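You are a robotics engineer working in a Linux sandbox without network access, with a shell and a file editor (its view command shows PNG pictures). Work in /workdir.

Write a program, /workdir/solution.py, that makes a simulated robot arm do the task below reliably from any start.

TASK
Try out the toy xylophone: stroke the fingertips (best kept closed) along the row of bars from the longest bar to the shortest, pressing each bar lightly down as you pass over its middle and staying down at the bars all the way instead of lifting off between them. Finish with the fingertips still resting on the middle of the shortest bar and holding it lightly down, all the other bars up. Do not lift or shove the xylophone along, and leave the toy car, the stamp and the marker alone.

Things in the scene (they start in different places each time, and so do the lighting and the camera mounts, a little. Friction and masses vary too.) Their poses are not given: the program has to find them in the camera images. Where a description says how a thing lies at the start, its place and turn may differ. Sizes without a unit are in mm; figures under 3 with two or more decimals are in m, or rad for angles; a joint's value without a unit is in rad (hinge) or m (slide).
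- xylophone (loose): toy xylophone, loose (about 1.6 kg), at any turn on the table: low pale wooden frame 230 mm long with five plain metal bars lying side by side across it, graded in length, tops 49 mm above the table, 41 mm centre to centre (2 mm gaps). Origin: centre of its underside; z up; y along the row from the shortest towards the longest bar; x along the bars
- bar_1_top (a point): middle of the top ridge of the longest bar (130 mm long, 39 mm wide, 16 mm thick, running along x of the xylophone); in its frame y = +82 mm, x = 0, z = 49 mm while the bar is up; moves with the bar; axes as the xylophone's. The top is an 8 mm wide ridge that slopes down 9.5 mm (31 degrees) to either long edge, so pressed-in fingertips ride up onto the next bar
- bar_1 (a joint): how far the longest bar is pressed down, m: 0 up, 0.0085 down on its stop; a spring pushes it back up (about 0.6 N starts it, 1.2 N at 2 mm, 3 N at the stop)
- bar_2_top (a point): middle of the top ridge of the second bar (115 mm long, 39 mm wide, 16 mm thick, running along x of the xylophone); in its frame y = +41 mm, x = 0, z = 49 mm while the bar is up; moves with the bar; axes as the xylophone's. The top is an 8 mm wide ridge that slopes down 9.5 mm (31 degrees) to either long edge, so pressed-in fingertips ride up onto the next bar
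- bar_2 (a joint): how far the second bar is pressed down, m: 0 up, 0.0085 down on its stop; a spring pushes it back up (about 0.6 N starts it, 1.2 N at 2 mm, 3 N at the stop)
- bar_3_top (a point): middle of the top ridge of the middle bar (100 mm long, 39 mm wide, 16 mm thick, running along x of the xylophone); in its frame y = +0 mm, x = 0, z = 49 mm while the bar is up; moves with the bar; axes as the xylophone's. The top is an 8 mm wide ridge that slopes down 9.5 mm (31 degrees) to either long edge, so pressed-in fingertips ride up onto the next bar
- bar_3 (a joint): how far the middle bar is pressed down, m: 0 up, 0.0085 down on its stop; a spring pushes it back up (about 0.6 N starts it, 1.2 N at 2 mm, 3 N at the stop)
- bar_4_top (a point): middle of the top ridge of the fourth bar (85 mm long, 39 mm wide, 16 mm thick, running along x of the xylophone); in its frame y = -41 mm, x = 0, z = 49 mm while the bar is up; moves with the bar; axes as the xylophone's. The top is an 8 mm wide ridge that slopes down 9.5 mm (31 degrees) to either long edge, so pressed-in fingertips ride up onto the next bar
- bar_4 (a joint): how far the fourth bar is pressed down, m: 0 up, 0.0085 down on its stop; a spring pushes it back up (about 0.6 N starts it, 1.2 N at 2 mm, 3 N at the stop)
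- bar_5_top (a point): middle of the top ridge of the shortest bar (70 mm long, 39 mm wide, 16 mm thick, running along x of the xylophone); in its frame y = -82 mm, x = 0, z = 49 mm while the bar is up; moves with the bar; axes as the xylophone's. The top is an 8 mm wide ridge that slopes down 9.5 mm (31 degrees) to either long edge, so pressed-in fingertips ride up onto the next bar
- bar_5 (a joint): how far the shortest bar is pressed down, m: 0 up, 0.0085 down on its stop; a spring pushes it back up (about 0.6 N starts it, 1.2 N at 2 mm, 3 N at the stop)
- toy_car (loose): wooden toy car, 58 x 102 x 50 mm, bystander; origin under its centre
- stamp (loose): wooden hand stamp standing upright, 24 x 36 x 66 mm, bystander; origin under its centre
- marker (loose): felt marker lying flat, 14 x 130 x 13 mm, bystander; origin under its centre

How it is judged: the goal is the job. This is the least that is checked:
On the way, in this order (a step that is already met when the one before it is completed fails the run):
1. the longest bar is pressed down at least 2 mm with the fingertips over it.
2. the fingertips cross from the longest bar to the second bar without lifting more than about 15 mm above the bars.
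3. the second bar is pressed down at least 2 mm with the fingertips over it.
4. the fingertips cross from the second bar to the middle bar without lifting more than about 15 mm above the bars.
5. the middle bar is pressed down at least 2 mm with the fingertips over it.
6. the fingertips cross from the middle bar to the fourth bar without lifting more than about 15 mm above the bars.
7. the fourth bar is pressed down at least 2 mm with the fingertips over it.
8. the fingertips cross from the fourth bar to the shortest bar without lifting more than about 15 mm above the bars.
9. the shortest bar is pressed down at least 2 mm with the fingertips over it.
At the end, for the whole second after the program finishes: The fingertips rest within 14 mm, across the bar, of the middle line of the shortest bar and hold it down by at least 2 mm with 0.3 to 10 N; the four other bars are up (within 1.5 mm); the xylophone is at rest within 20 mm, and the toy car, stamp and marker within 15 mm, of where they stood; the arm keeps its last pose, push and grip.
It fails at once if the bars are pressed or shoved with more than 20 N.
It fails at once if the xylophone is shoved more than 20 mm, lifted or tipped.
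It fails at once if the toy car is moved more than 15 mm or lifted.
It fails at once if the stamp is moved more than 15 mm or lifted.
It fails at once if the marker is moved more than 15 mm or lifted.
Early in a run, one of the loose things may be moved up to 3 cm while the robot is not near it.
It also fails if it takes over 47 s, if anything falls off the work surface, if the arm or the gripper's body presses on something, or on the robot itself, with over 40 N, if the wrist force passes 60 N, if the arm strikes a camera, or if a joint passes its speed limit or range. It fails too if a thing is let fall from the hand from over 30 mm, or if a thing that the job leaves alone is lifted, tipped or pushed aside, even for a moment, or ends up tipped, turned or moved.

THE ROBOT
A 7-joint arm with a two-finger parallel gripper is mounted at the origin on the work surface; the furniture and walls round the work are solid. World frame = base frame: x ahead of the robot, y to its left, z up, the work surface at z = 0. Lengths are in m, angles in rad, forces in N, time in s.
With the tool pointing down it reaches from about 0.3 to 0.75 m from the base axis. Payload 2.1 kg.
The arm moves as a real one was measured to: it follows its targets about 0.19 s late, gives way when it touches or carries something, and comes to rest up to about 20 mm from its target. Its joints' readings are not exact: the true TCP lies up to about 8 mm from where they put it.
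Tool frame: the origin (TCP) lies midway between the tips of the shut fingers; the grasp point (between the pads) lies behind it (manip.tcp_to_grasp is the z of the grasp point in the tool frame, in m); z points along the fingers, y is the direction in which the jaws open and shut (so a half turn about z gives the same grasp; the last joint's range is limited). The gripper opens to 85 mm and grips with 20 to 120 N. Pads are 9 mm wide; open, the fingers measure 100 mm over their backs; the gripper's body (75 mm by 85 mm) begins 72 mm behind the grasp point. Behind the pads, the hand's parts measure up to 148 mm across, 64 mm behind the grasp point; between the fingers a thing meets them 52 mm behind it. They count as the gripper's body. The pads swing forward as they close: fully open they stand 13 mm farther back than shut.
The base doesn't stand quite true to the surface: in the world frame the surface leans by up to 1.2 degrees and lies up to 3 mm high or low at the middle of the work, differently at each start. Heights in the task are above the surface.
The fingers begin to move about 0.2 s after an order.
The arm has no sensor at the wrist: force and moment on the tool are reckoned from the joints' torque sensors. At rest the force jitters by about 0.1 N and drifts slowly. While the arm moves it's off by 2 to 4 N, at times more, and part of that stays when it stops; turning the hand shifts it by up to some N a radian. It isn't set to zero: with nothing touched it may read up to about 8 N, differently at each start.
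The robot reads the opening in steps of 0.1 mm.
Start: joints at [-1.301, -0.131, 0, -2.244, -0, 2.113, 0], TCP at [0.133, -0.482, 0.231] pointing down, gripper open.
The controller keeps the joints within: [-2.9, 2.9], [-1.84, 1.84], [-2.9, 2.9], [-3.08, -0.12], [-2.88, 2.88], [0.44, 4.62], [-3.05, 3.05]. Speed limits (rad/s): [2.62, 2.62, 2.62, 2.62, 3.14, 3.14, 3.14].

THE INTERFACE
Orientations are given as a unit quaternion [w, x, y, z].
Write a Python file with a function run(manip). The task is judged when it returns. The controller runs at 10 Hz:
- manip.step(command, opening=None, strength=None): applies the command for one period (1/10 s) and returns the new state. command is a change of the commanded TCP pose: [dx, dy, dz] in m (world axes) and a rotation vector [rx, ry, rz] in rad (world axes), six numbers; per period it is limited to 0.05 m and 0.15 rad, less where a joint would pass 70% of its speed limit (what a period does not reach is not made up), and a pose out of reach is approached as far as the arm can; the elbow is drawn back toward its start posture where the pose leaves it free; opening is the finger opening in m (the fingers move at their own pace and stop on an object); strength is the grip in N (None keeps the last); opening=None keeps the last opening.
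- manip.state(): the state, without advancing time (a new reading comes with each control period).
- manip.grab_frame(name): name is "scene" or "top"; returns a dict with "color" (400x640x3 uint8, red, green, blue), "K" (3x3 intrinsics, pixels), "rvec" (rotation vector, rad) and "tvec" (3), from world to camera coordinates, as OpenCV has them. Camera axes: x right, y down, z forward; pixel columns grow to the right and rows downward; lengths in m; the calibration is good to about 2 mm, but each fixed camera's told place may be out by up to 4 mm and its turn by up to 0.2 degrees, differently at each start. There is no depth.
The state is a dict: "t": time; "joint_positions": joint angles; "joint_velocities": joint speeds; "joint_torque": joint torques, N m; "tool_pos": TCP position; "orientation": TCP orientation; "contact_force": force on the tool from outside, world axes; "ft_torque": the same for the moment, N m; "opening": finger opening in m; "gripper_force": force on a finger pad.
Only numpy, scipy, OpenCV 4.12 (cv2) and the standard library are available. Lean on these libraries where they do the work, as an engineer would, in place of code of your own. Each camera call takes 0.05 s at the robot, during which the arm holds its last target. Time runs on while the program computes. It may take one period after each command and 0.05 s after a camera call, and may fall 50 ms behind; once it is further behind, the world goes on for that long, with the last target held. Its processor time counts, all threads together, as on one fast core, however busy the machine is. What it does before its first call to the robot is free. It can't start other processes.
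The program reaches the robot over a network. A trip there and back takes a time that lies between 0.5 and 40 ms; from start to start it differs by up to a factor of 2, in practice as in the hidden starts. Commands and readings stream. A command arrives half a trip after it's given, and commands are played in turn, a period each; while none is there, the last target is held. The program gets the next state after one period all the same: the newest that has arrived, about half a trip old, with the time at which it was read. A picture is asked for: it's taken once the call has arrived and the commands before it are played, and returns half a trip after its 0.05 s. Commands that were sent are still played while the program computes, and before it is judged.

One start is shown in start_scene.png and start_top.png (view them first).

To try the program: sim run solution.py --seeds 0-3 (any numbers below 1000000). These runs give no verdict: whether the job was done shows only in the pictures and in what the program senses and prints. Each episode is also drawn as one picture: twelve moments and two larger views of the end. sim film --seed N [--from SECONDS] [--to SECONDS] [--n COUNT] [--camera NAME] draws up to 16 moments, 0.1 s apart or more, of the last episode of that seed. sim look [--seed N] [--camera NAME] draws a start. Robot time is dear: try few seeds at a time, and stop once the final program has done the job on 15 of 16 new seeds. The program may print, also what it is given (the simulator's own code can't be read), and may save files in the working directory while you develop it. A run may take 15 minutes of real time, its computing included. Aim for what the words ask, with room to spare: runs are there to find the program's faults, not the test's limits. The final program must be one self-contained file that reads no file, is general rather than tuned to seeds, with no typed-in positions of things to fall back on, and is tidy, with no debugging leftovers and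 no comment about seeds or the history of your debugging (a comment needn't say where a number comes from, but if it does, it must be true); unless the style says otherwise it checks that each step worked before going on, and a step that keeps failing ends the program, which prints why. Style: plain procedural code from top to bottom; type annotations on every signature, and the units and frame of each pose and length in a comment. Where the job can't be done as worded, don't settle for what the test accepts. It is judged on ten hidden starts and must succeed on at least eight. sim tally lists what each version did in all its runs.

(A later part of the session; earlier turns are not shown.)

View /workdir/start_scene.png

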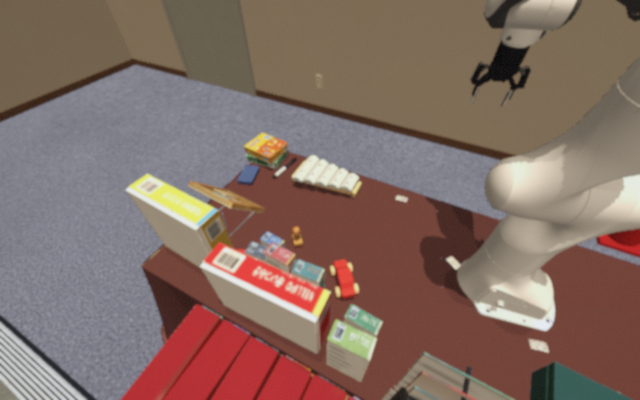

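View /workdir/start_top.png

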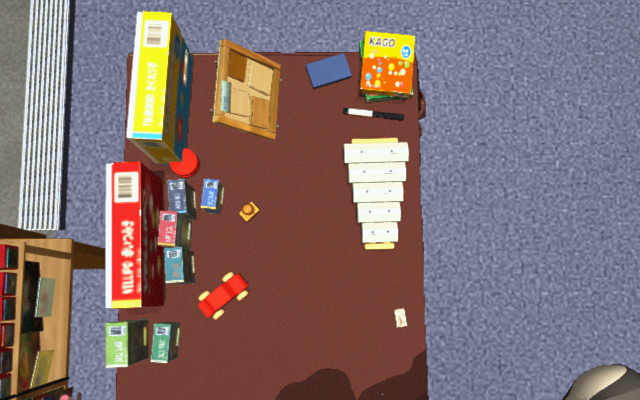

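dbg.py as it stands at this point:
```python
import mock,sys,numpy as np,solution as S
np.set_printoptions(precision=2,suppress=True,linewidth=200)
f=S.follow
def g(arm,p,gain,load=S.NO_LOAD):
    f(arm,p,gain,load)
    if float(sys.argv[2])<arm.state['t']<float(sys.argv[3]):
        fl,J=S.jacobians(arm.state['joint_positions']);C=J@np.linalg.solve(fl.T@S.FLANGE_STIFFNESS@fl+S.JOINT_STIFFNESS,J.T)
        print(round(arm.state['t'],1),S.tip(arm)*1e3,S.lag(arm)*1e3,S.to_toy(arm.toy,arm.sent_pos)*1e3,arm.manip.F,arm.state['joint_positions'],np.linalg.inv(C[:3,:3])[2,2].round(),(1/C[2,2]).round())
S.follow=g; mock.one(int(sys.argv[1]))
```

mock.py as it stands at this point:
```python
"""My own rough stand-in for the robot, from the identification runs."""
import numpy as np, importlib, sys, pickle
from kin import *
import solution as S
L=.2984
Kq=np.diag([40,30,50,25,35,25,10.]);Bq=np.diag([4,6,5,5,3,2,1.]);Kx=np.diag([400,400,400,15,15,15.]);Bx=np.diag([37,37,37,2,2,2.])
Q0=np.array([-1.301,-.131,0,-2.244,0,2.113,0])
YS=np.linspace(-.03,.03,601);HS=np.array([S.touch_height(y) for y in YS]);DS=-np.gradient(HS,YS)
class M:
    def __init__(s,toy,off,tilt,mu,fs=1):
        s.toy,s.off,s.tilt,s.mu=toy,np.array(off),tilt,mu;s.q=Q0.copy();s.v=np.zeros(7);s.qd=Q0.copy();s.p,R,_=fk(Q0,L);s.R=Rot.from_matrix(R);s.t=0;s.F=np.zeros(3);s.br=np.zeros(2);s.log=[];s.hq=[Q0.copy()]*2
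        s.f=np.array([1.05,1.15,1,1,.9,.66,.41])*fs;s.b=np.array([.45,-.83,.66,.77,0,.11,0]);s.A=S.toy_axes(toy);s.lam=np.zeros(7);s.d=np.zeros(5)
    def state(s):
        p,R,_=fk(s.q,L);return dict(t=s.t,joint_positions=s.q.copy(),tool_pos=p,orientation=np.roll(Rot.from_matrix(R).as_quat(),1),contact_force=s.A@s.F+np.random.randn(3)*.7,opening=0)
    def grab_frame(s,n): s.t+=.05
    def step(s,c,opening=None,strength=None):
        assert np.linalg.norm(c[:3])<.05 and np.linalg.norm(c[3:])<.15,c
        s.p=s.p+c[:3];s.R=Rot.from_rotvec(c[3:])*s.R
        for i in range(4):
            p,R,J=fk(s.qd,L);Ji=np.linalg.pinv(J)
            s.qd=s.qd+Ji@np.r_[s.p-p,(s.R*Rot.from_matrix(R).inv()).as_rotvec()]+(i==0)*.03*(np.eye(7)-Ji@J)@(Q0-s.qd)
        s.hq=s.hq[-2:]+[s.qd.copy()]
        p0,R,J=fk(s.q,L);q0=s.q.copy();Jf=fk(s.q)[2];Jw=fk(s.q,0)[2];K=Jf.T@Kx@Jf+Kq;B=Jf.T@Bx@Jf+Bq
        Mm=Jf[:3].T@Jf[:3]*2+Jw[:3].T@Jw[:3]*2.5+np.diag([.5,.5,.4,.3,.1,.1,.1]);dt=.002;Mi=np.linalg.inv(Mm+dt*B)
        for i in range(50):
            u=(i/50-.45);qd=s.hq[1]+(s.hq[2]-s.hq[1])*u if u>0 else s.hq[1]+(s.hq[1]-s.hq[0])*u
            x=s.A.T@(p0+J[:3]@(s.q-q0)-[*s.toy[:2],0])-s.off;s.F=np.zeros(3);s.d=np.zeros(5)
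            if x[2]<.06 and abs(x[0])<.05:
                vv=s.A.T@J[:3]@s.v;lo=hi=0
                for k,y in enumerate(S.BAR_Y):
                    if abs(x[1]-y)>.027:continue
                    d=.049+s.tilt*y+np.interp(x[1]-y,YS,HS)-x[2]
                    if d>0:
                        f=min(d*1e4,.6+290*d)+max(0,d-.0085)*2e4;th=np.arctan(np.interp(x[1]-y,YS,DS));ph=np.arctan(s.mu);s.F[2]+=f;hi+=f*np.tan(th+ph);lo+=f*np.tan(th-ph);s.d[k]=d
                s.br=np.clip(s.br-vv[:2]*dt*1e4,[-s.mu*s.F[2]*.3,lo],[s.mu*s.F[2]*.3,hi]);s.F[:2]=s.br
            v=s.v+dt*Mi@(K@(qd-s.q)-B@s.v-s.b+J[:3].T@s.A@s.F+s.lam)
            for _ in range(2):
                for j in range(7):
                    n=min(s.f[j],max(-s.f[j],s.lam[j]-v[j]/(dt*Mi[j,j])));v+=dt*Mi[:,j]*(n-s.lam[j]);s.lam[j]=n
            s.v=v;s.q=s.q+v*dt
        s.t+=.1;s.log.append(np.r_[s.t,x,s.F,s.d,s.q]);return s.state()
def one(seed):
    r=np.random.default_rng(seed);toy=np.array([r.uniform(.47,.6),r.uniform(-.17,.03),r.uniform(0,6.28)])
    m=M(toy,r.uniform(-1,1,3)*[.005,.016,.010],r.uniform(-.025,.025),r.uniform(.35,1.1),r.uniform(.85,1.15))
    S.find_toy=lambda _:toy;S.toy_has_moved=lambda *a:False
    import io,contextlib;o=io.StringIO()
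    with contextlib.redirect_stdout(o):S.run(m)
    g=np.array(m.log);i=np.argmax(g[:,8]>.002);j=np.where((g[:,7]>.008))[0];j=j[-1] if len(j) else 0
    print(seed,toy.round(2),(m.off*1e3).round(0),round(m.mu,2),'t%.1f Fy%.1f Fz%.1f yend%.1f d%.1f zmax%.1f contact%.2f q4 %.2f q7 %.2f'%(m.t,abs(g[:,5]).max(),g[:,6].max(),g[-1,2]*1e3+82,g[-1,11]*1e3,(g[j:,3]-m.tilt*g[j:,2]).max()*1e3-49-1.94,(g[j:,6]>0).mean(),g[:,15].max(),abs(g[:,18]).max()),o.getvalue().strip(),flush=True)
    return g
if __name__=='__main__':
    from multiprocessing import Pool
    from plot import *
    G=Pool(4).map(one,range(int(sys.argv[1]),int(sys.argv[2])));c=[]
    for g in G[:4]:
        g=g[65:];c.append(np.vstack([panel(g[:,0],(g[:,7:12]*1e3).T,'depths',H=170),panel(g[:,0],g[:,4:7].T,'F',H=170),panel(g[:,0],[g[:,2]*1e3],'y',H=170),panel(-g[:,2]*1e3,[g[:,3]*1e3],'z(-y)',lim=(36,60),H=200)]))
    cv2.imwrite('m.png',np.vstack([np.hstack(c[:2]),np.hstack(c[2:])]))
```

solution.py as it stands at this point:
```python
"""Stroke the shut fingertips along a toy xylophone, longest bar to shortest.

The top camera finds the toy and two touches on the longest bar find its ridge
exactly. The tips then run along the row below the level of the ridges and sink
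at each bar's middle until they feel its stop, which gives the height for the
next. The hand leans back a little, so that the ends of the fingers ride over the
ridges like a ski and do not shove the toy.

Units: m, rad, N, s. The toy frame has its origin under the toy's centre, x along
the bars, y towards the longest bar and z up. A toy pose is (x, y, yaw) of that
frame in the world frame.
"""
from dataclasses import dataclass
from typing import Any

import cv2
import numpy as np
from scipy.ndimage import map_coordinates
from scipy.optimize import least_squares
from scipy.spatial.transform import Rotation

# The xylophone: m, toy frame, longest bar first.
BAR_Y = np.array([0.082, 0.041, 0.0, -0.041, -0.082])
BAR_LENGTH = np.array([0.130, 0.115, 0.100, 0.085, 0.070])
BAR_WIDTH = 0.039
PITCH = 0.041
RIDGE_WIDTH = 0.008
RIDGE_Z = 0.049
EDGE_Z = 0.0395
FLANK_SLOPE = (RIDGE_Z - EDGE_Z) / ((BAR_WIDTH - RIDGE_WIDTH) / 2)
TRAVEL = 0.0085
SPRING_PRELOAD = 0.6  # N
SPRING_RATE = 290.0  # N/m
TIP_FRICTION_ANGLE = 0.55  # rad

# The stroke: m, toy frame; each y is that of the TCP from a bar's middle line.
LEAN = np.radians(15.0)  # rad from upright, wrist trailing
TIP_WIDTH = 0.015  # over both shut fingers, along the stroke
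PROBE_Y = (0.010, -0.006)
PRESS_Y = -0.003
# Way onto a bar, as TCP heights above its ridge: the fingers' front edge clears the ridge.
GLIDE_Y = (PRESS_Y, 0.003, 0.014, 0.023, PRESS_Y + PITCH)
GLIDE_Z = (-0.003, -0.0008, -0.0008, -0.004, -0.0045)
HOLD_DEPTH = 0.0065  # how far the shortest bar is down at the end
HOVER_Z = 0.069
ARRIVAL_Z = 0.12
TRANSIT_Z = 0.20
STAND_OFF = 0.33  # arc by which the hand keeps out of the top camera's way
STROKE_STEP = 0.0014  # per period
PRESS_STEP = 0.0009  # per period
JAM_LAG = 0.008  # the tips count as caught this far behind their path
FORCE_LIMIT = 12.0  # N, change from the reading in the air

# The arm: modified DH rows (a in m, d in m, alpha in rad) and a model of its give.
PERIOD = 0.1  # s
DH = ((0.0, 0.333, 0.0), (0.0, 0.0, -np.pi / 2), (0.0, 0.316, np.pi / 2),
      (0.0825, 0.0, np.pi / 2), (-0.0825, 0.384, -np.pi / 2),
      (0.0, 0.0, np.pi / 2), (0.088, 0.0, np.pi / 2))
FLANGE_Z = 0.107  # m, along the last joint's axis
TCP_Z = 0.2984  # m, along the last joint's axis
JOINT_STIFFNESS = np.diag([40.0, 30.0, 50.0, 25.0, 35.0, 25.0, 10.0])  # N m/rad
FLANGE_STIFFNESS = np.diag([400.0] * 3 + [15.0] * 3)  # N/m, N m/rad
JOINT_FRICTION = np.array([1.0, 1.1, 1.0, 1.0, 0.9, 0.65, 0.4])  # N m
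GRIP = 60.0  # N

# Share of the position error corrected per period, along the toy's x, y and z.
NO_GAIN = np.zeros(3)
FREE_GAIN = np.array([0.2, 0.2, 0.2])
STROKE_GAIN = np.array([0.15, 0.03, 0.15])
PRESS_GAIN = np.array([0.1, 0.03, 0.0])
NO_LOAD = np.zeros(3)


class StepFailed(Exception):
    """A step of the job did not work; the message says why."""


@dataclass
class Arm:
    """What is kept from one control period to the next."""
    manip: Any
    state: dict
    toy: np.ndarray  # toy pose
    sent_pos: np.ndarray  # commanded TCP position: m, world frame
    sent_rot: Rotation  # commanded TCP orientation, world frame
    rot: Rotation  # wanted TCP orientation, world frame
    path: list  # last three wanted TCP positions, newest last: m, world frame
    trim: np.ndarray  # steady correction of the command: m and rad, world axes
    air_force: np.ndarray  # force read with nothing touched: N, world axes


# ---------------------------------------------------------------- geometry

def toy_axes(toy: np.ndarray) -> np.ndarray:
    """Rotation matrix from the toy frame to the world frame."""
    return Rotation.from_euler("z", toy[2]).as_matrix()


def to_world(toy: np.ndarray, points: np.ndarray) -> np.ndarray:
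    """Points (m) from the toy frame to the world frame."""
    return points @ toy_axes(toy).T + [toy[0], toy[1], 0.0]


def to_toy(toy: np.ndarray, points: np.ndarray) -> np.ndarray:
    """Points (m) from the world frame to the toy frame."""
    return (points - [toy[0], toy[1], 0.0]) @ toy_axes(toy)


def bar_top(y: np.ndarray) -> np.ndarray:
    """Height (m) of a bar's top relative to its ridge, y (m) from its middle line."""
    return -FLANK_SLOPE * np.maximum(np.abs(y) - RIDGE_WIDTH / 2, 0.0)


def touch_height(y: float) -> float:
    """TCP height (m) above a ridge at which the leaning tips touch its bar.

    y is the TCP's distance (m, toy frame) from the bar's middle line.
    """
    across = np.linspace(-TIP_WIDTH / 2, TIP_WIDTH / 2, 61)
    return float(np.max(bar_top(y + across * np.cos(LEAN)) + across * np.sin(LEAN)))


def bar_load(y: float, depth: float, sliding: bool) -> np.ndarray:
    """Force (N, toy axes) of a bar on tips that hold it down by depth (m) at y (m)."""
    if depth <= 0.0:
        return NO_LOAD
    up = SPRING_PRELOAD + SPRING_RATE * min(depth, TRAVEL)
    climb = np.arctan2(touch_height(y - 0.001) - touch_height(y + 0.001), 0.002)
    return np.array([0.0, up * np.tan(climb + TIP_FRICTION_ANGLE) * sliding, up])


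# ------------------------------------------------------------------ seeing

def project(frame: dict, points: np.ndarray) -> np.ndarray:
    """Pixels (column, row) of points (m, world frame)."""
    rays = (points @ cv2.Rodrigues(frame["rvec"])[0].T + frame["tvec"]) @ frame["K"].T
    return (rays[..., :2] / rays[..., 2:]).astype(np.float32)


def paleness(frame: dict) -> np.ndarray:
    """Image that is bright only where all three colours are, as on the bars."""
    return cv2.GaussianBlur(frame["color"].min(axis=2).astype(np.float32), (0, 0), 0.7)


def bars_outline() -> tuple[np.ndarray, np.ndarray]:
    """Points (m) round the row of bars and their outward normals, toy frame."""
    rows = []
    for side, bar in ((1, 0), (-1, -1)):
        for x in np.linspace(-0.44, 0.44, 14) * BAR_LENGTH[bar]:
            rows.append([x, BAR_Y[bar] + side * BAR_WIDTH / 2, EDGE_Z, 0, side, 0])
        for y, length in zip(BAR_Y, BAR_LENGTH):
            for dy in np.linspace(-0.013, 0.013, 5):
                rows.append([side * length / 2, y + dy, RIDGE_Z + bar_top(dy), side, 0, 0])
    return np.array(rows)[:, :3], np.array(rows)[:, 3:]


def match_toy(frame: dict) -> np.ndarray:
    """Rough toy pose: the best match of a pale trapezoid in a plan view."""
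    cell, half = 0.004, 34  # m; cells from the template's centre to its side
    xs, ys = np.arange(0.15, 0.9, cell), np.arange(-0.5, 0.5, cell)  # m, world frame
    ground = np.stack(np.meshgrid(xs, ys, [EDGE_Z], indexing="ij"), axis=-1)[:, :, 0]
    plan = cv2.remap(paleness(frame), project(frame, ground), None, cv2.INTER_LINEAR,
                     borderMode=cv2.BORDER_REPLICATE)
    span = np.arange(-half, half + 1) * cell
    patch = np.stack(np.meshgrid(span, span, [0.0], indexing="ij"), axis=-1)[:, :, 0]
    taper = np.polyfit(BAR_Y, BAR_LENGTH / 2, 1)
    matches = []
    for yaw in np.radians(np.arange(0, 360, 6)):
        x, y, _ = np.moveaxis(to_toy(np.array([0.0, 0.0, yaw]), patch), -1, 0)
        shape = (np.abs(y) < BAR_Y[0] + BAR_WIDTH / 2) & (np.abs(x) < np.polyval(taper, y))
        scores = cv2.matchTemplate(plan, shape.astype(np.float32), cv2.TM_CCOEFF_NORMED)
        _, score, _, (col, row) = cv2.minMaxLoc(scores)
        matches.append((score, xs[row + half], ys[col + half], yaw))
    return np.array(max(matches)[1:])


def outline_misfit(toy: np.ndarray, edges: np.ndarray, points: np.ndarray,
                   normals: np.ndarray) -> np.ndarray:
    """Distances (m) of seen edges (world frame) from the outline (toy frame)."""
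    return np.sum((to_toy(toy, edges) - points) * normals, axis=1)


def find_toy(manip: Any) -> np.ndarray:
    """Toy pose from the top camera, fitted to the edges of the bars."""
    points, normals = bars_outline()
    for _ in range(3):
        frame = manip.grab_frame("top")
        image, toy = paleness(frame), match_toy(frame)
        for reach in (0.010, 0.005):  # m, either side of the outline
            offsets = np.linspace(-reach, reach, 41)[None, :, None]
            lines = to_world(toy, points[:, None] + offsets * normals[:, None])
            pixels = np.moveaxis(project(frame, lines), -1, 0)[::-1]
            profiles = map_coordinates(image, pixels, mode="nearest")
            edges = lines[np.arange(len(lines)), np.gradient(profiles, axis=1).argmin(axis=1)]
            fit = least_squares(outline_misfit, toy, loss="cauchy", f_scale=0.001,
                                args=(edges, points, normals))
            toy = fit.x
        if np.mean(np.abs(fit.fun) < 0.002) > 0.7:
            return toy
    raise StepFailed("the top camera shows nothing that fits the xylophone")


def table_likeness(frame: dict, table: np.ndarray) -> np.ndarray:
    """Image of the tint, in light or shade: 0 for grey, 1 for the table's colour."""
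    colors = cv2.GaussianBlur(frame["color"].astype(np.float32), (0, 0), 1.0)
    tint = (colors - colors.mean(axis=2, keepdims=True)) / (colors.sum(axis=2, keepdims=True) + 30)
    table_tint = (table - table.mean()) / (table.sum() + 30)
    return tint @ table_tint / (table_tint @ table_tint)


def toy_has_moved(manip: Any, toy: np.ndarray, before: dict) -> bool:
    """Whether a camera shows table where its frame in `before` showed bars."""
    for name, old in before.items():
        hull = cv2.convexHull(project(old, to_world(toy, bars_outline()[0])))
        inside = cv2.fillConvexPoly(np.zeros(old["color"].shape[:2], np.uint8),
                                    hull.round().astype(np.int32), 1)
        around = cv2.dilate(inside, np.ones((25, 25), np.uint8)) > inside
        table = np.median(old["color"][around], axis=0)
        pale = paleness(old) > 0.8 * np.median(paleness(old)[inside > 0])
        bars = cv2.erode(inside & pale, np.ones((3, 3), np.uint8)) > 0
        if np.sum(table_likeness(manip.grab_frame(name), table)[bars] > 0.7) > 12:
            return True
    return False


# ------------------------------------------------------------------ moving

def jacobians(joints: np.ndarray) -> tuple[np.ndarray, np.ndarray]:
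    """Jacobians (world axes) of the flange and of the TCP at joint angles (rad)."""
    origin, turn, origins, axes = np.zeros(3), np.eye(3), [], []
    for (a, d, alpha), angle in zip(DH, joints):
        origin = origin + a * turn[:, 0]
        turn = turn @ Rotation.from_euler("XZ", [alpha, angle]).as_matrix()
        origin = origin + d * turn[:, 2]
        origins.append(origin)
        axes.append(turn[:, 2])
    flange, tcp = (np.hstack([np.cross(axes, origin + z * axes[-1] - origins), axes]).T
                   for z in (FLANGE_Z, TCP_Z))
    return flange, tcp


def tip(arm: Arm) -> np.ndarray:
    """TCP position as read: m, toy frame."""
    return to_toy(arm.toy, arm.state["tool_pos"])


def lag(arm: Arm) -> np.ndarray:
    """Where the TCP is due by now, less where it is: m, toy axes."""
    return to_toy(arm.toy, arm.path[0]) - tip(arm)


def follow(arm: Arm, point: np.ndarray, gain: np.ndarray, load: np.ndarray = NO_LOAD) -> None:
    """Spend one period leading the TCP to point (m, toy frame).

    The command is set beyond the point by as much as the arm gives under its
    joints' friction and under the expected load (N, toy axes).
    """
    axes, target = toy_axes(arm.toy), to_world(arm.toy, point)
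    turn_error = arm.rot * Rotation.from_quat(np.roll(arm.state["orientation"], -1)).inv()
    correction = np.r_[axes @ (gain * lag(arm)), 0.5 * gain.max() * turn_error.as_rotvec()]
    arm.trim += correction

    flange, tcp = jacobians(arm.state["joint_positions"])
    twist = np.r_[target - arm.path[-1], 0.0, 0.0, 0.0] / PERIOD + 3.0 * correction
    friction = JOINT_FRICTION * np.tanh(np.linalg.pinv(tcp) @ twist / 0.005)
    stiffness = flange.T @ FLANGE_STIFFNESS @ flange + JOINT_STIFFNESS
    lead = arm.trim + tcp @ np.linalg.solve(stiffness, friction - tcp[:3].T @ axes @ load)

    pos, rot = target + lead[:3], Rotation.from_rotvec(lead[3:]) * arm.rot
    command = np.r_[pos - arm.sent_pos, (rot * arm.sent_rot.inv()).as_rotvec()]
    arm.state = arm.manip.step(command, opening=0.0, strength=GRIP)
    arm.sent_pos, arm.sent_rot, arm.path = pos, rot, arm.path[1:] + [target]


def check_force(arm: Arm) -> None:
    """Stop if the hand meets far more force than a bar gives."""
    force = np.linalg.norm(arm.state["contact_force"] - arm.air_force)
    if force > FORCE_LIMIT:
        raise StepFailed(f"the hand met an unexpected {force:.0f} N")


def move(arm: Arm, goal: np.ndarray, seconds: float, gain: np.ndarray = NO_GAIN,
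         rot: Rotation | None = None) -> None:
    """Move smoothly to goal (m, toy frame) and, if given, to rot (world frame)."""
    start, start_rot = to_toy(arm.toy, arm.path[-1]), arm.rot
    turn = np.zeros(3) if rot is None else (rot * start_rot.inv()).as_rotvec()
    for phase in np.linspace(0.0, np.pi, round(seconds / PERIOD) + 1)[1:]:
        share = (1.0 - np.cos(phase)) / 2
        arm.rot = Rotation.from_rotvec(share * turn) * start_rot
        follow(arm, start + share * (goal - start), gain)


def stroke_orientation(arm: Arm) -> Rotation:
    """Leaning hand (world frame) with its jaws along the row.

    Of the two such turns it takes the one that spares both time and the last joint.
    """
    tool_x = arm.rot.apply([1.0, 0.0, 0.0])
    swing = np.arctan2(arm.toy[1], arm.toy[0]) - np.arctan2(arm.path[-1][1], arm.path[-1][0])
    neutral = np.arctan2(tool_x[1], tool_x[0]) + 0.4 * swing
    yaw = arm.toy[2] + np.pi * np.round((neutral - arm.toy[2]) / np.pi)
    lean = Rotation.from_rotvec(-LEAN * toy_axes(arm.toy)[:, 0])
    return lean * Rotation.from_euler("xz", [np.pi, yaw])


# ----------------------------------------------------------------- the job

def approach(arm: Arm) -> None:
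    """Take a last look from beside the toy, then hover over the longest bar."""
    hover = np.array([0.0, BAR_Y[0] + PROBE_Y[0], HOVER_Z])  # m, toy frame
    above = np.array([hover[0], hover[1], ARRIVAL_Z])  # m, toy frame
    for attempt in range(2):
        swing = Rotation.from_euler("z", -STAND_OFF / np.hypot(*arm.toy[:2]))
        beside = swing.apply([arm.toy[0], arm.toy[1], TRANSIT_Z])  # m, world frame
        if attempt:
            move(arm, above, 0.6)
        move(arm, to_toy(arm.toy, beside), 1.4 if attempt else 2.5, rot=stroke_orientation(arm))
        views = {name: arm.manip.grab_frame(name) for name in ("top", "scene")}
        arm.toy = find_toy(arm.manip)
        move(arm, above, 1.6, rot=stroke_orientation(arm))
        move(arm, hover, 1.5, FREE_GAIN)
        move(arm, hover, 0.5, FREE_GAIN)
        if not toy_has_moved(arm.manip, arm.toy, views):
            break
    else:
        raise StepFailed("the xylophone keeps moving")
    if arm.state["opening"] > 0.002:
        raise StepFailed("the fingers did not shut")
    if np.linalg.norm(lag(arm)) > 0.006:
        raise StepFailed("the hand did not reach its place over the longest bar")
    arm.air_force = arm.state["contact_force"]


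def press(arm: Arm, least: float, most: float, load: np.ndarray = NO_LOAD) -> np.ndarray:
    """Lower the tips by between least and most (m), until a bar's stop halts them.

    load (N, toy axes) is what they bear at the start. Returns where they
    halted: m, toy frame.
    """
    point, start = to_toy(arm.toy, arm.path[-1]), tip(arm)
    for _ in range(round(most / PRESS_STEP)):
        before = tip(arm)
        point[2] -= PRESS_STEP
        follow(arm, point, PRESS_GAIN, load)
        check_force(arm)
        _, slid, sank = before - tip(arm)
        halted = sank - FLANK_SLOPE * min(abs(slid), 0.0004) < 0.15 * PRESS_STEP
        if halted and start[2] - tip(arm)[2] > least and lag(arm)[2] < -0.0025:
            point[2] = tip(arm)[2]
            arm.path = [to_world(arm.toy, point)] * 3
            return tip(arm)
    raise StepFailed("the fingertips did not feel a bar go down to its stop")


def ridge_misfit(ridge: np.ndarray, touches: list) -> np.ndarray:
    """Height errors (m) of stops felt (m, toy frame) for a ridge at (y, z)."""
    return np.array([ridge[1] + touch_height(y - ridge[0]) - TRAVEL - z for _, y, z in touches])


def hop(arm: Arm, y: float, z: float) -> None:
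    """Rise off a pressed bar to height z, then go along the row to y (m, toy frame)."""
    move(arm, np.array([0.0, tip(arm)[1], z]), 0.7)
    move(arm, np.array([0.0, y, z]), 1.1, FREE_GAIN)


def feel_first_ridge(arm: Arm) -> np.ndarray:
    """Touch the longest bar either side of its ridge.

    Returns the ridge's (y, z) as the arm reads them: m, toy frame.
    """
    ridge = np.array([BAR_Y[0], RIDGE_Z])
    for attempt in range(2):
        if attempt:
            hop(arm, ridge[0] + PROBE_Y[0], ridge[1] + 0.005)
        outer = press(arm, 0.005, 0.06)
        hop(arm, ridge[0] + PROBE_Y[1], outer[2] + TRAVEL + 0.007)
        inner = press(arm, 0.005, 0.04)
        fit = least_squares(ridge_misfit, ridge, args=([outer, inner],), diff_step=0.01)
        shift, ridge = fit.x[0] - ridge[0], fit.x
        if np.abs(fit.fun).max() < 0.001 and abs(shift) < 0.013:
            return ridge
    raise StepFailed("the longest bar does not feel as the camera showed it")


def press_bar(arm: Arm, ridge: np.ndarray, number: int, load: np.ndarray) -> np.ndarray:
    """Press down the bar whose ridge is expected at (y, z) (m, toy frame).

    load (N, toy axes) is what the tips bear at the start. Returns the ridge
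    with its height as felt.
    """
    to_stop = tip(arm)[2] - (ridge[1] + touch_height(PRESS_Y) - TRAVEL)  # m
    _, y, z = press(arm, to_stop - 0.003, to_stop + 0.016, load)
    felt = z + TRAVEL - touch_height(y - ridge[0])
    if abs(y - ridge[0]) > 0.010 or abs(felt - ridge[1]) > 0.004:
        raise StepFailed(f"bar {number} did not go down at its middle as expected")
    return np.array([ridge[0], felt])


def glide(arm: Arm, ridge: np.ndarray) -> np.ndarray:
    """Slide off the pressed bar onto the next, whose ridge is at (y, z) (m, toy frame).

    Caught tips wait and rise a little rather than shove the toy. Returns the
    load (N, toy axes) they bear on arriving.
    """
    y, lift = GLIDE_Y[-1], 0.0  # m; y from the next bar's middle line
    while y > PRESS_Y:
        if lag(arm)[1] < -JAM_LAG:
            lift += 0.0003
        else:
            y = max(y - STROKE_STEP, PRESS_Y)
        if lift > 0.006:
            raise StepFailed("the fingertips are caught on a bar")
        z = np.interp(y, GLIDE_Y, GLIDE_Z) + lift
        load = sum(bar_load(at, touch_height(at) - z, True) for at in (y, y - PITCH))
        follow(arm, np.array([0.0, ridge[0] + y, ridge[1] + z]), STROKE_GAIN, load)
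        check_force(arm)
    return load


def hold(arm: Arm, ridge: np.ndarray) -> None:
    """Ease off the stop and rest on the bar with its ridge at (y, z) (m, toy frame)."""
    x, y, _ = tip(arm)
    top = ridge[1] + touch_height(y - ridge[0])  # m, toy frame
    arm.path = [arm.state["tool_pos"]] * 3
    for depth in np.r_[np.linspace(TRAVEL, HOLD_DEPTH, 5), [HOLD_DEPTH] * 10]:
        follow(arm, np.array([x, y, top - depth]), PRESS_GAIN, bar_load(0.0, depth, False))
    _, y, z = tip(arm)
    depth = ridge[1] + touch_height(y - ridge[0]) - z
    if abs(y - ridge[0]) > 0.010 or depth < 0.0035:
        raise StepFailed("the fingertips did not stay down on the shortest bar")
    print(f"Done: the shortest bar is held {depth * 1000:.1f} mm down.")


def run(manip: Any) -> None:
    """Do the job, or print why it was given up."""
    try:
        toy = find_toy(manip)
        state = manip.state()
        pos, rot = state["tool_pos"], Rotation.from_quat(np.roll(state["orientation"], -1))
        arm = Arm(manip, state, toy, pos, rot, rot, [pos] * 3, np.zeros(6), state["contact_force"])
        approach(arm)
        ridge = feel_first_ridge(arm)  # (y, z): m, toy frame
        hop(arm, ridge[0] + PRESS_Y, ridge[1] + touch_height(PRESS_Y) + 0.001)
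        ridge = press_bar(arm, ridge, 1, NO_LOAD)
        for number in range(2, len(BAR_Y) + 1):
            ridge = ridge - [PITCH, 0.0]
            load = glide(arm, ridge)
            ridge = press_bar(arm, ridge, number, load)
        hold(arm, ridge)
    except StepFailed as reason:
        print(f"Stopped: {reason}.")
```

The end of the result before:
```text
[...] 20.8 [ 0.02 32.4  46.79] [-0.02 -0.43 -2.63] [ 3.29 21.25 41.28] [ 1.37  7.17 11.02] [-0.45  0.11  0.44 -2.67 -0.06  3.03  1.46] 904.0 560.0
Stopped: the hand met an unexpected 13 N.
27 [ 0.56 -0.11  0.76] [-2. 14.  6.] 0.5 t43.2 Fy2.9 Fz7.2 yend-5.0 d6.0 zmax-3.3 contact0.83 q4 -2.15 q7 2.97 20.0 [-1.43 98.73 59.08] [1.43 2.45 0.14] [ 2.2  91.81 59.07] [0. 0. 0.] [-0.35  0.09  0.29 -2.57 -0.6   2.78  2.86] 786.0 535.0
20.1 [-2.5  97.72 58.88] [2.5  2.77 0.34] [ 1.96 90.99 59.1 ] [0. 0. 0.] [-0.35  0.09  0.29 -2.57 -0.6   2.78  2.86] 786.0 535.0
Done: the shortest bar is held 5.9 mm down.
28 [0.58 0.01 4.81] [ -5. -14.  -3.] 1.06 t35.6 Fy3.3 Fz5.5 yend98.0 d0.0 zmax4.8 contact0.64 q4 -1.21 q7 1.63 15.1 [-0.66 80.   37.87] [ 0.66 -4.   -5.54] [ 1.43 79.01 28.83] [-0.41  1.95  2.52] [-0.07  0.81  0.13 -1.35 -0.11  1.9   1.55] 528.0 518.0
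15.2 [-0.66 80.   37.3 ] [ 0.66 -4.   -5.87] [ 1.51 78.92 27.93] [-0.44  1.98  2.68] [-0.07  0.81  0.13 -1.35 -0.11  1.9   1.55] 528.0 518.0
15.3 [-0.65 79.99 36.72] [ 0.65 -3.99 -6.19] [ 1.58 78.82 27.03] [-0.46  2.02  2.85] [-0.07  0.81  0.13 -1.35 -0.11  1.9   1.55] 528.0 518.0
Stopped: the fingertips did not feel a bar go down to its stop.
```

```bash
cd /workdir; python3 - <<'E'
s=open('solution.py').read()
def rep(a,b):
    global s
    assert s.count(a)==1,a
    s=s.replace(a,b)
rep('0.4 * swing','0.8 * swing')
rep('''    for phase in np.linspace(0.0, np.pi, round(seconds / PERIOD) + 1)[1:]:''','''    seconds = max(seconds, np.linalg.norm(turn) / TURN_RATE)
    for phase in np.linspace(0.0, np.pi, round(seconds / PERIOD) + 1)[1:]:''')
rep('GRIP = 60.0  # N\n','GRIP = 60.0  # N\nTURN_RATE = 0.85  # rad/s, the most on average over a move\n')
rep('1.4 if attempt else 2.5','1.4 if attempt else 2.0')
rep('FORCE_LIMIT = 12.0','FORCE_LIMIT = 15.0')
rep('STROKE_STEP = 0.0014','STROKE_STEP = 0.0015')
rep('[HOLD_DEPTH] * 10','[HOLD_DEPTH] * 7')
rep('PRESS_GAIN = np.array([0.1, 0.03, 0.0])','PRESS_GAIN = np.array([0.1, 0.08, 0.0])')
rep('if halted and start[2] - tip(arm)[2] > least and lag(arm)[2] < -0.0025:','if halted and (start[2] - tip(arm)[2] > least or lag(arm)[2] < -0.005):')
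rep('press(arm, to_stop - 0.003, to_stop + 0.016, load)','press(arm, max(to_stop - 0.002, 0.001), to_stop + 0.016, load)')
rep('''    """Lower the tips by between least and most (m), until a bar's stop halts them.

    load (N''','''    """Lower the tips by at most `most` (m), until a bar's stop halts them.

    A halt within the first `least` (m) may be the joints sticking, so it counts
    only if it lasts. Sliding down a bar's flank does not count as sinking.
    load (N''')
open('solution.py','w').write(s)
m=open('mock.py').read()
m=m.replace("(i==0)*.03*(np.eye(7)-Ji@J)@(Q0-s.qd)","(i==0)*.06*(np.eye(7)-Ji@J)[2]*(-s.qd[2])")
open('mock.py','w').write(m)
import pickle,glob
for p in glob.glob('data/x_0*'):
    log=pickle.load(open(p,'rb'))[1]; print([log[i][3]['joint_positions'].round(2) for i in(45,100,-1)])
E
export OMP_NUM_THREADS=1; python3 mock.py 0 48 | cut -c1-165; python3 dbg.py 12 10 10.15
```

```text
[array([-0.47, -0.23,  0.61, -2.7 , -0.22,  2.63, -0.35]), array([-0.02,  0.06,  0.07, -2.66, -0.72,  2.8 ,  0.07]), array([-0.03,  0.28, -0.16, -2.35, -0.39,  2.8 , -0.49])]
[array([-0.62,  0.39,  0.24, -1.87,  0.19,  2.18, -0.4 ]), array([-0.54,  0.52,  0.15, -1.89,  0.24,  2.31, -0.46]), array([-0.26,  0.45,  0.15, -2.01,  0.31,  2.43, -0.25])]
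[array([-0.57, -0.14,  0.24, -2.61,  0.48,  2.57,  0.15]), array([-0.38,  0.06,  0.07, -2.61,  0.59,  2.75,  0.03]), array([-0.35,  0.11,  0.09, -2.58,  0.65,  2.8 ,  0.01])]
[array([-0.22,  0.2 ,  0.41, -2.17, -0.44,  2.24,  0.51]), array([ 0.2 ,  0.34, -0.04, -2.18, -0.39,  2.43,  0.51]), array([-0.04,  0.31, -0.14, -2.24, -0.4 ,  2.55,  0.19])]
6 [ 0.54 -0.1   2.32] [-1. 16.  3.] 0.6 t17.0 Fy1.6 Fz4.1 yend148.7 d0.0 zmax-10.9 contact1.00 q4 -2.12 q7 0.20 Stopped: bar 1 did not go down at its middle as expec
0 [ 0.55 -0.12  0.26] [-5. 10.  8.] 0.9 t33.1 Fy4.5 Fz5.6 yend-2.0 d7.5 zmax-1.9 contact0.76 q4 -2.15 q7 0.80 Done: the shortest bar is held 7.5 mm down.
9 [ 0.58 -0.11  3.79] [3. 7. 8.] 1.04 t33.4 Fy4.3 Fz5.5 yend-1.5 d5.9 zmax-2.4 contact0.78 q4 -1.37 q7 1.33 Done: the shortest bar is held 5.8 mm down.
3 [ 0.48 -0.12  5.03] [  1. -13.  -1.] 0.47 t35.1 Fy2.7 Fz5.6 yend-2.3 d6.9 zmax-3.0 contact0.80 q4 -1.80 q7 1.30 Done: the shortest bar is held 6.8 mm down.
10 [ 0.59 -0.13  5.2 ] [-4.  0. -7.] 0.98 t35.3 Fy4.9 Fz5.2 yend-1.6 d6.5 zmax-2.6 contact0.80 q4 -1.25 q7 1.14 Done: the shortest bar is held 6.4 mm down.
1 [0.54 0.02 0.91] [ 4. -6. -2.] 0.66 t34.2 Fy3.9 Fz5.2 yend-2.4 d6.9 zmax-2.3 contact0.74 q4 -2.21 q7 1.42 Done: the shortest bar is held 6.8 mm down.
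7 [0.55 0.01 4.87] [-3. -6.  7.] 0.97 t34.2 Fy4.7 Fz5.7 yend-1.2 d7.1 zmax-2.4 contact0.91 q4 -1.42 q7 1.58 Done: the shortest bar is held 7.0 mm down.
4 [ 0.59 -0.07  6.13] [-4.  3. -2.] 0.48 t35.3 Fy2.7 Fz5.3 yend-2.7 d7.1 zmax-1.7 contact0.77 q4 -1.89 q7 0.59 Done: the shortest bar is held 7.1 mm down.
11 [ 0.49 -0.07  3.78] [ -5. -11.   9.] 0.45 t33.9 Fy2.4 Fz5.6 yend-1.6 d7.2 zmax-3.1 contact0.82 q4 -1.91 q7 1.43 Done: the shortest bar is held 7.0 mm down.
12 [0.5  0.02 1.19] [-3. -5. -5.] 0.44 t6.6 Fy0.0 Fz0.0 yend177.3 d0.0 zmax184.3 contact0.00 q4 -2.24 q7 1.86 Stopped: the hand did not reach its place over the long
8 [0.51 0.03 2.  ] [ 3. 12. -2.] 0.63 t34.0 Fy4.1 Fz6.5 yend-2.4 d6.2 zmax-2.9 contact0.75 q4 -2.24 q7 0.92 Done: the shortest bar is held 6.1 mm down.
2 [ 0.5  -0.11  5.11] [-4.  3.  5.] 0.39 t33.1 Fy2.3 Fz6.1 yend-2.7 d6.6 zmax-3.3 contact0.82 q4 -1.72 q7 1.27 Done: the shortest bar is held 6.5 mm down.
5 [ 0.57 -0.01  3.24] [ -2. -14.  -2.] 0.38 t42.6 Fy2.2 Fz5.4 yend-1.4 d6.0 zmax-3.0 contact0.79 q4 -1.82 q7 0.77 Done: the shortest bar is held 5.9 mm down.
13 [0.58 0.   5.09] [ -2. -14.   9.] 0.35 t17.4 Fy0.9 Fz5.1 yend183.2 d0.0 zmax-17.4 contact1.00 q4 -1.27 q7 1.40 Stopped: bar 1 did not go down at its middle as exp
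15 [ 0.56 -0.01  2.16] [-5.  2. -7.] 0.61 t34.4 Fy3.4 Fz5.6 yend-2.5 d6.7 zmax-2.6 contact0.75 q4 -2.15 q7 0.68 Done: the shortest bar is held 6.6 mm down.
14 [ 0.58 -0.1   4.41] [4. 5. 1.] 0.89 t34.3 Fy4.4 Fz5.4 yend-2.0 d6.4 zmax-2.6 contact0.79 q4 -1.17 q7 1.74 Done: the shortest bar is held 6.2 mm down.
21 [ 0.57 -0.05  4.46] [-4.  4. 10.] 0.43 t33.6 Fy2.4 Fz6.3 yend-2.0 d6.7 zmax-3.2 contact0.79 q4 -1.28 q7 1.78 Done: the shortest bar is held 6.6 mm down.
18 [ 0.52 -0.03  1.76] [-4. 15.  1.] 0.78 t41.7 Fy7.1 Fz7.3 yend-2.2 d7.4 zmax-2.2 contact0.73 q4 -2.24 q7 1.13 Done: the shortest bar is held 7.3 mm down.
16 [ 0.54 -0.08  0.59] [ -2.   4. -10.] 0.99 t34.5 Fy5.3 Fz5.3 yend-2.0 d6.1 zmax-1.6 contact0.75 q4 -2.19 q7 1.21 Done: the shortest bar is held 6.1 mm down.
24 [ 0.51 -0.09  3.61] [0. 2. 1.] 0.41 t34.5 Fy2.4 Fz5.6 yend-1.5 d6.3 zmax-2.5 contact0.77 q4 -1.85 q7 1.28 Done: the shortest bar is held 6.2 mm down.
22 [ 0.52 -0.13  0.56] [ 2. -1. 10.] 0.98 t32.2 Fy5.4 Fz5.4 yend-1.2 d6.2 zmax-1.9 contact0.74 q4 -2.24 q7 1.31 Done: the shortest bar is held 6.1 mm down.
19 [0.52 0.02 1.72] [-4. -6.  4.] 0.75 t32.4 Fy4.7 Fz6.4 yend-2.5 d7.0 zmax-2.1 contact0.72 q4 -2.24 q7 1.36 Done: the shortest bar is held 6.9 mm down.
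17 [ 0.58 -0.14  3.5 ] [-1. -9. -2.] 0.81 t35.2 Fy4.3 Fz5.6 yend-1.0 d6.8 zmax-2.9 contact0.81 q4 -1.52 q7 1.14 Done: the shortest bar is held 6.7 mm down.
23 [ 0.56 -0.04  0.81] [-4.  5.  7.] 0.51 t33.1 Fy4.0 Fz5.2 yend-2.9 d7.5 zmax-3.2 contact0.79 q4 -2.15 q7 1.39 Done: the shortest bar is held 7.5 mm down.
27 [ 0.56 -0.11  0.76] [-2. 14.  6.] 0.5 t17.4 Fy2.0 Fz4.5 yend146.6 d0.0 zmax-12.7 contact1.00 q4 -2.24 q7 1.46 Stopped: the fingertips did not feel a bar go down t
25 [ 0.49 -0.17  1.36] [ -1. -16.  -6.] 0.94 t42.7 Fy6.7 Fz7.2 yend-2.5 d7.0 zmax0.2 contact0.70 q4 -2.23 q7 1.34 Done: the shortest bar is held 6.9 mm down.
30 [ 0.5  -0.08  0.58] [1. 9. 7.] 0.43 t16.0 Fy1.6 Fz4.0 yend140.0 d0.0 zmax10.4 contact0.16 q4 -2.24 q7 1.28 Stopped: bar 1 did not go down at its middle as expecte
26 [ 0.53 -0.12  0.42] [ 2. 10.  1.] 0.48 t17.1 Fy1.6 Fz4.1 yend140.7 d0.0 zmax10.2 contact0.23 q4 -2.24 q7 1.08 Stopped: the fingertips did not feel a bar go down t
20 [ 0.51 -0.08  0.76] [ 0. -3. -9.] 1.09 t35.2 Fy8.2 Fz6.4 yend-1.1 d8.4 zmax-0.5 contact0.75 q4 -2.24 q7 1.50 Done: the shortest bar is held 8.3 mm down.
31 [ 0.59 -0.16  4.22] [-0.  6. -9.] 0.48 t36.3 Fy2.5 Fz5.3 yend-2.1 d7.2 zmax-3.3 contact0.81 q4 -1.00 q7 1.74 Done: the shortest bar is held 7.1 mm down.
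36 [ 0.49 -0.09  5.61] [-1.  6.  0.] 1.01 t33.8 Fy5.6 Fz5.5 yend-0.9 d6.3 zmax-2.7 contact0.80 q4 -1.99 q7 0.96 Done: the shortest bar is held 6.2 mm down.
33 [ 0.53 -0.06  5.7 ] [-2.  3. -3.] 0.76 t34.4 Fy3.9 Fz5.5 yend-1.8 d6.2 zmax-2.5 contact0.78 q4 -1.88 q7 0.94 Done: the shortest bar is held 6.0 mm down.
28 [0.58 0.01 4.81] [ -5. -14.  -3.] 1.06 t48.2 Fy4.5 Fz5.3 yend-27.0 d7.0 zmax22.8 contact0.60 q4 -1.21 q7 1.61 Stopped: bar 5 did not go down at its middle as expe
32 [ 0.49 -0.06  2.37] [-2.  6.  9.] 0.85 t33.0 Fy4.7 Fz5.6 yend-2.5 d7.6 zmax-0.7 contact0.75 q4 -2.24 q7 0.29 Done: the shortest bar is held 7.6 mm down.
34 [0.47 0.   1.52] [ 2. -1.  6.] 1.02 t34.7 Fy7.3 Fz6.9 yend-6.1 d6.4 zmax1.1 contact0.68 q4 -2.24 q7 1.76 Done: the shortest bar is held 6.3 mm down.
37 [ 0.56 -0.04  0.43] [ 2. -6. -1.] 0.4 t34.0 Fy2.5 Fz5.4 yend-1.1 d5.9 zmax-2.0 contact0.75 q4 -2.13 q7 0.86 Done: the shortest bar is held 5.8 mm down.
29 [ 0.48 -0.07  3.26] [ -2. -12. -10.] 0.64 t34.8 Fy2.9 Fz5.5 yend-1.3 d5.9 zmax-3.2 contact0.80 q4 -2.14 q7 1.05 Done: the shortest bar is held 5.8 mm down.
39 [ 0.54 -0.06  0.85] [-2.  3.  6.] 0.52 t33.4 Fy4.2 Fz5.5 yend-2.7 d7.9 zmax-2.9 contact0.80 q4 -2.23 q7 1.54 Done: the shortest bar is held 7.9 mm down.
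38 [ 0.53 -0.12  4.52] [ 1. 14. -9.] 0.72 t35.4 Fy2.3 Fz5.6 yend-5.7 d6.6 zmax-2.3 contact0.78 q4 -1.44 q7 1.64 Done: the shortest bar is held 6.5 mm down.
35 [ 0.51 -0.08  5.87] [  4. -13. -10.] 1.03 t47.3 Fy5.8 Fz5.6 yend-45.8 d0.0 zmax29.1 contact0.52 q4 -2.05 q7 0.80 Stopped: the fingertips did not feel a bar go dow
42 [ 0.57 -0.08  5.39] [  2. -13.  10.] 0.94 t41.5 Fy4.3 Fz5.4 yend-1.8 d6.2 zmax-2.6 contact0.79 q4 -1.51 q7 1.10 Done: the shortest bar is held 6.1 mm down.
40 [ 0.56 -0.03  5.92] [-4.  6.  8.] 0.6 t33.4 Fy3.3 Fz5.9 yend-2.2 d6.5 zmax-3.0 contact0.79 q4 -1.83 q7 0.81 Done: the shortest bar is held 6.4 mm down.
45 [ 0.54 -0.06  4.8 ] [3. 0. 6.] 0.8 t33.7 Fy3.8 Fz6.2 yend-2.0 d6.4 zmax-2.6 contact0.79 q4 -1.44 q7 1.53 Done: the shortest bar is held 6.3 mm down.
46 [ 0.59 -0.15  1.71] [ 1. 14. -8.] 0.93 t18.1 Fy2.8 Fz5.5 yend146.6 d0.0 zmax7.7 contact0.29 q4 -2.08 q7 0.82 Stopped: the fingertips did not feel a bar go down to
43 [ 0.55 -0.16  0.13] [ 3.  3. -6.] 0.55 t34.4 Fy3.0 Fz5.0 yend-2.8 d6.8 zmax-1.7 contact0.76 q4 -2.09 q7 0.71 Done: the shortest bar is held 6.7 mm down.
41 [ 0.59 -0.02  0.79] [ 3. 11. -3.] 0.8 t34.7 Fy4.3 Fz5.8 yend-2.2 d7.0 zmax-2.6 contact0.75 q4 -2.05 q7 1.24 Done: the shortest bar is held 6.9 mm down.
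44 [ 0.49 -0.12  2.55] [  5. -11.   7.] 0.6 t33.1 Fy3.4 Fz5.7 yend-1.7 d7.8 zmax-2.6 contact0.78 q4 -2.22 q7 0.53 Done: the shortest bar is held 7.7 mm down.
47 [ 0.57 -0.02  2.92] [-4. 15. -4.] 0.99 t43.8 Fy5.6 Fz7.3 yend-0.7 d7.3 zmax-2.3 contact0.80 q4 -1.93 q7 0.54 Done: the shortest bar is held 7.2 mm down.
12 [0.5  0.02 1.19] [-3. -5. -5.] 0.44 t6.6 Fy0.0 Fz0.0 yend177.3 d0.0 zmax184.3 contact0.00 q4 -2.24 q7 1.86 Stopped: the hand did not reach its place over the longest bar.
```

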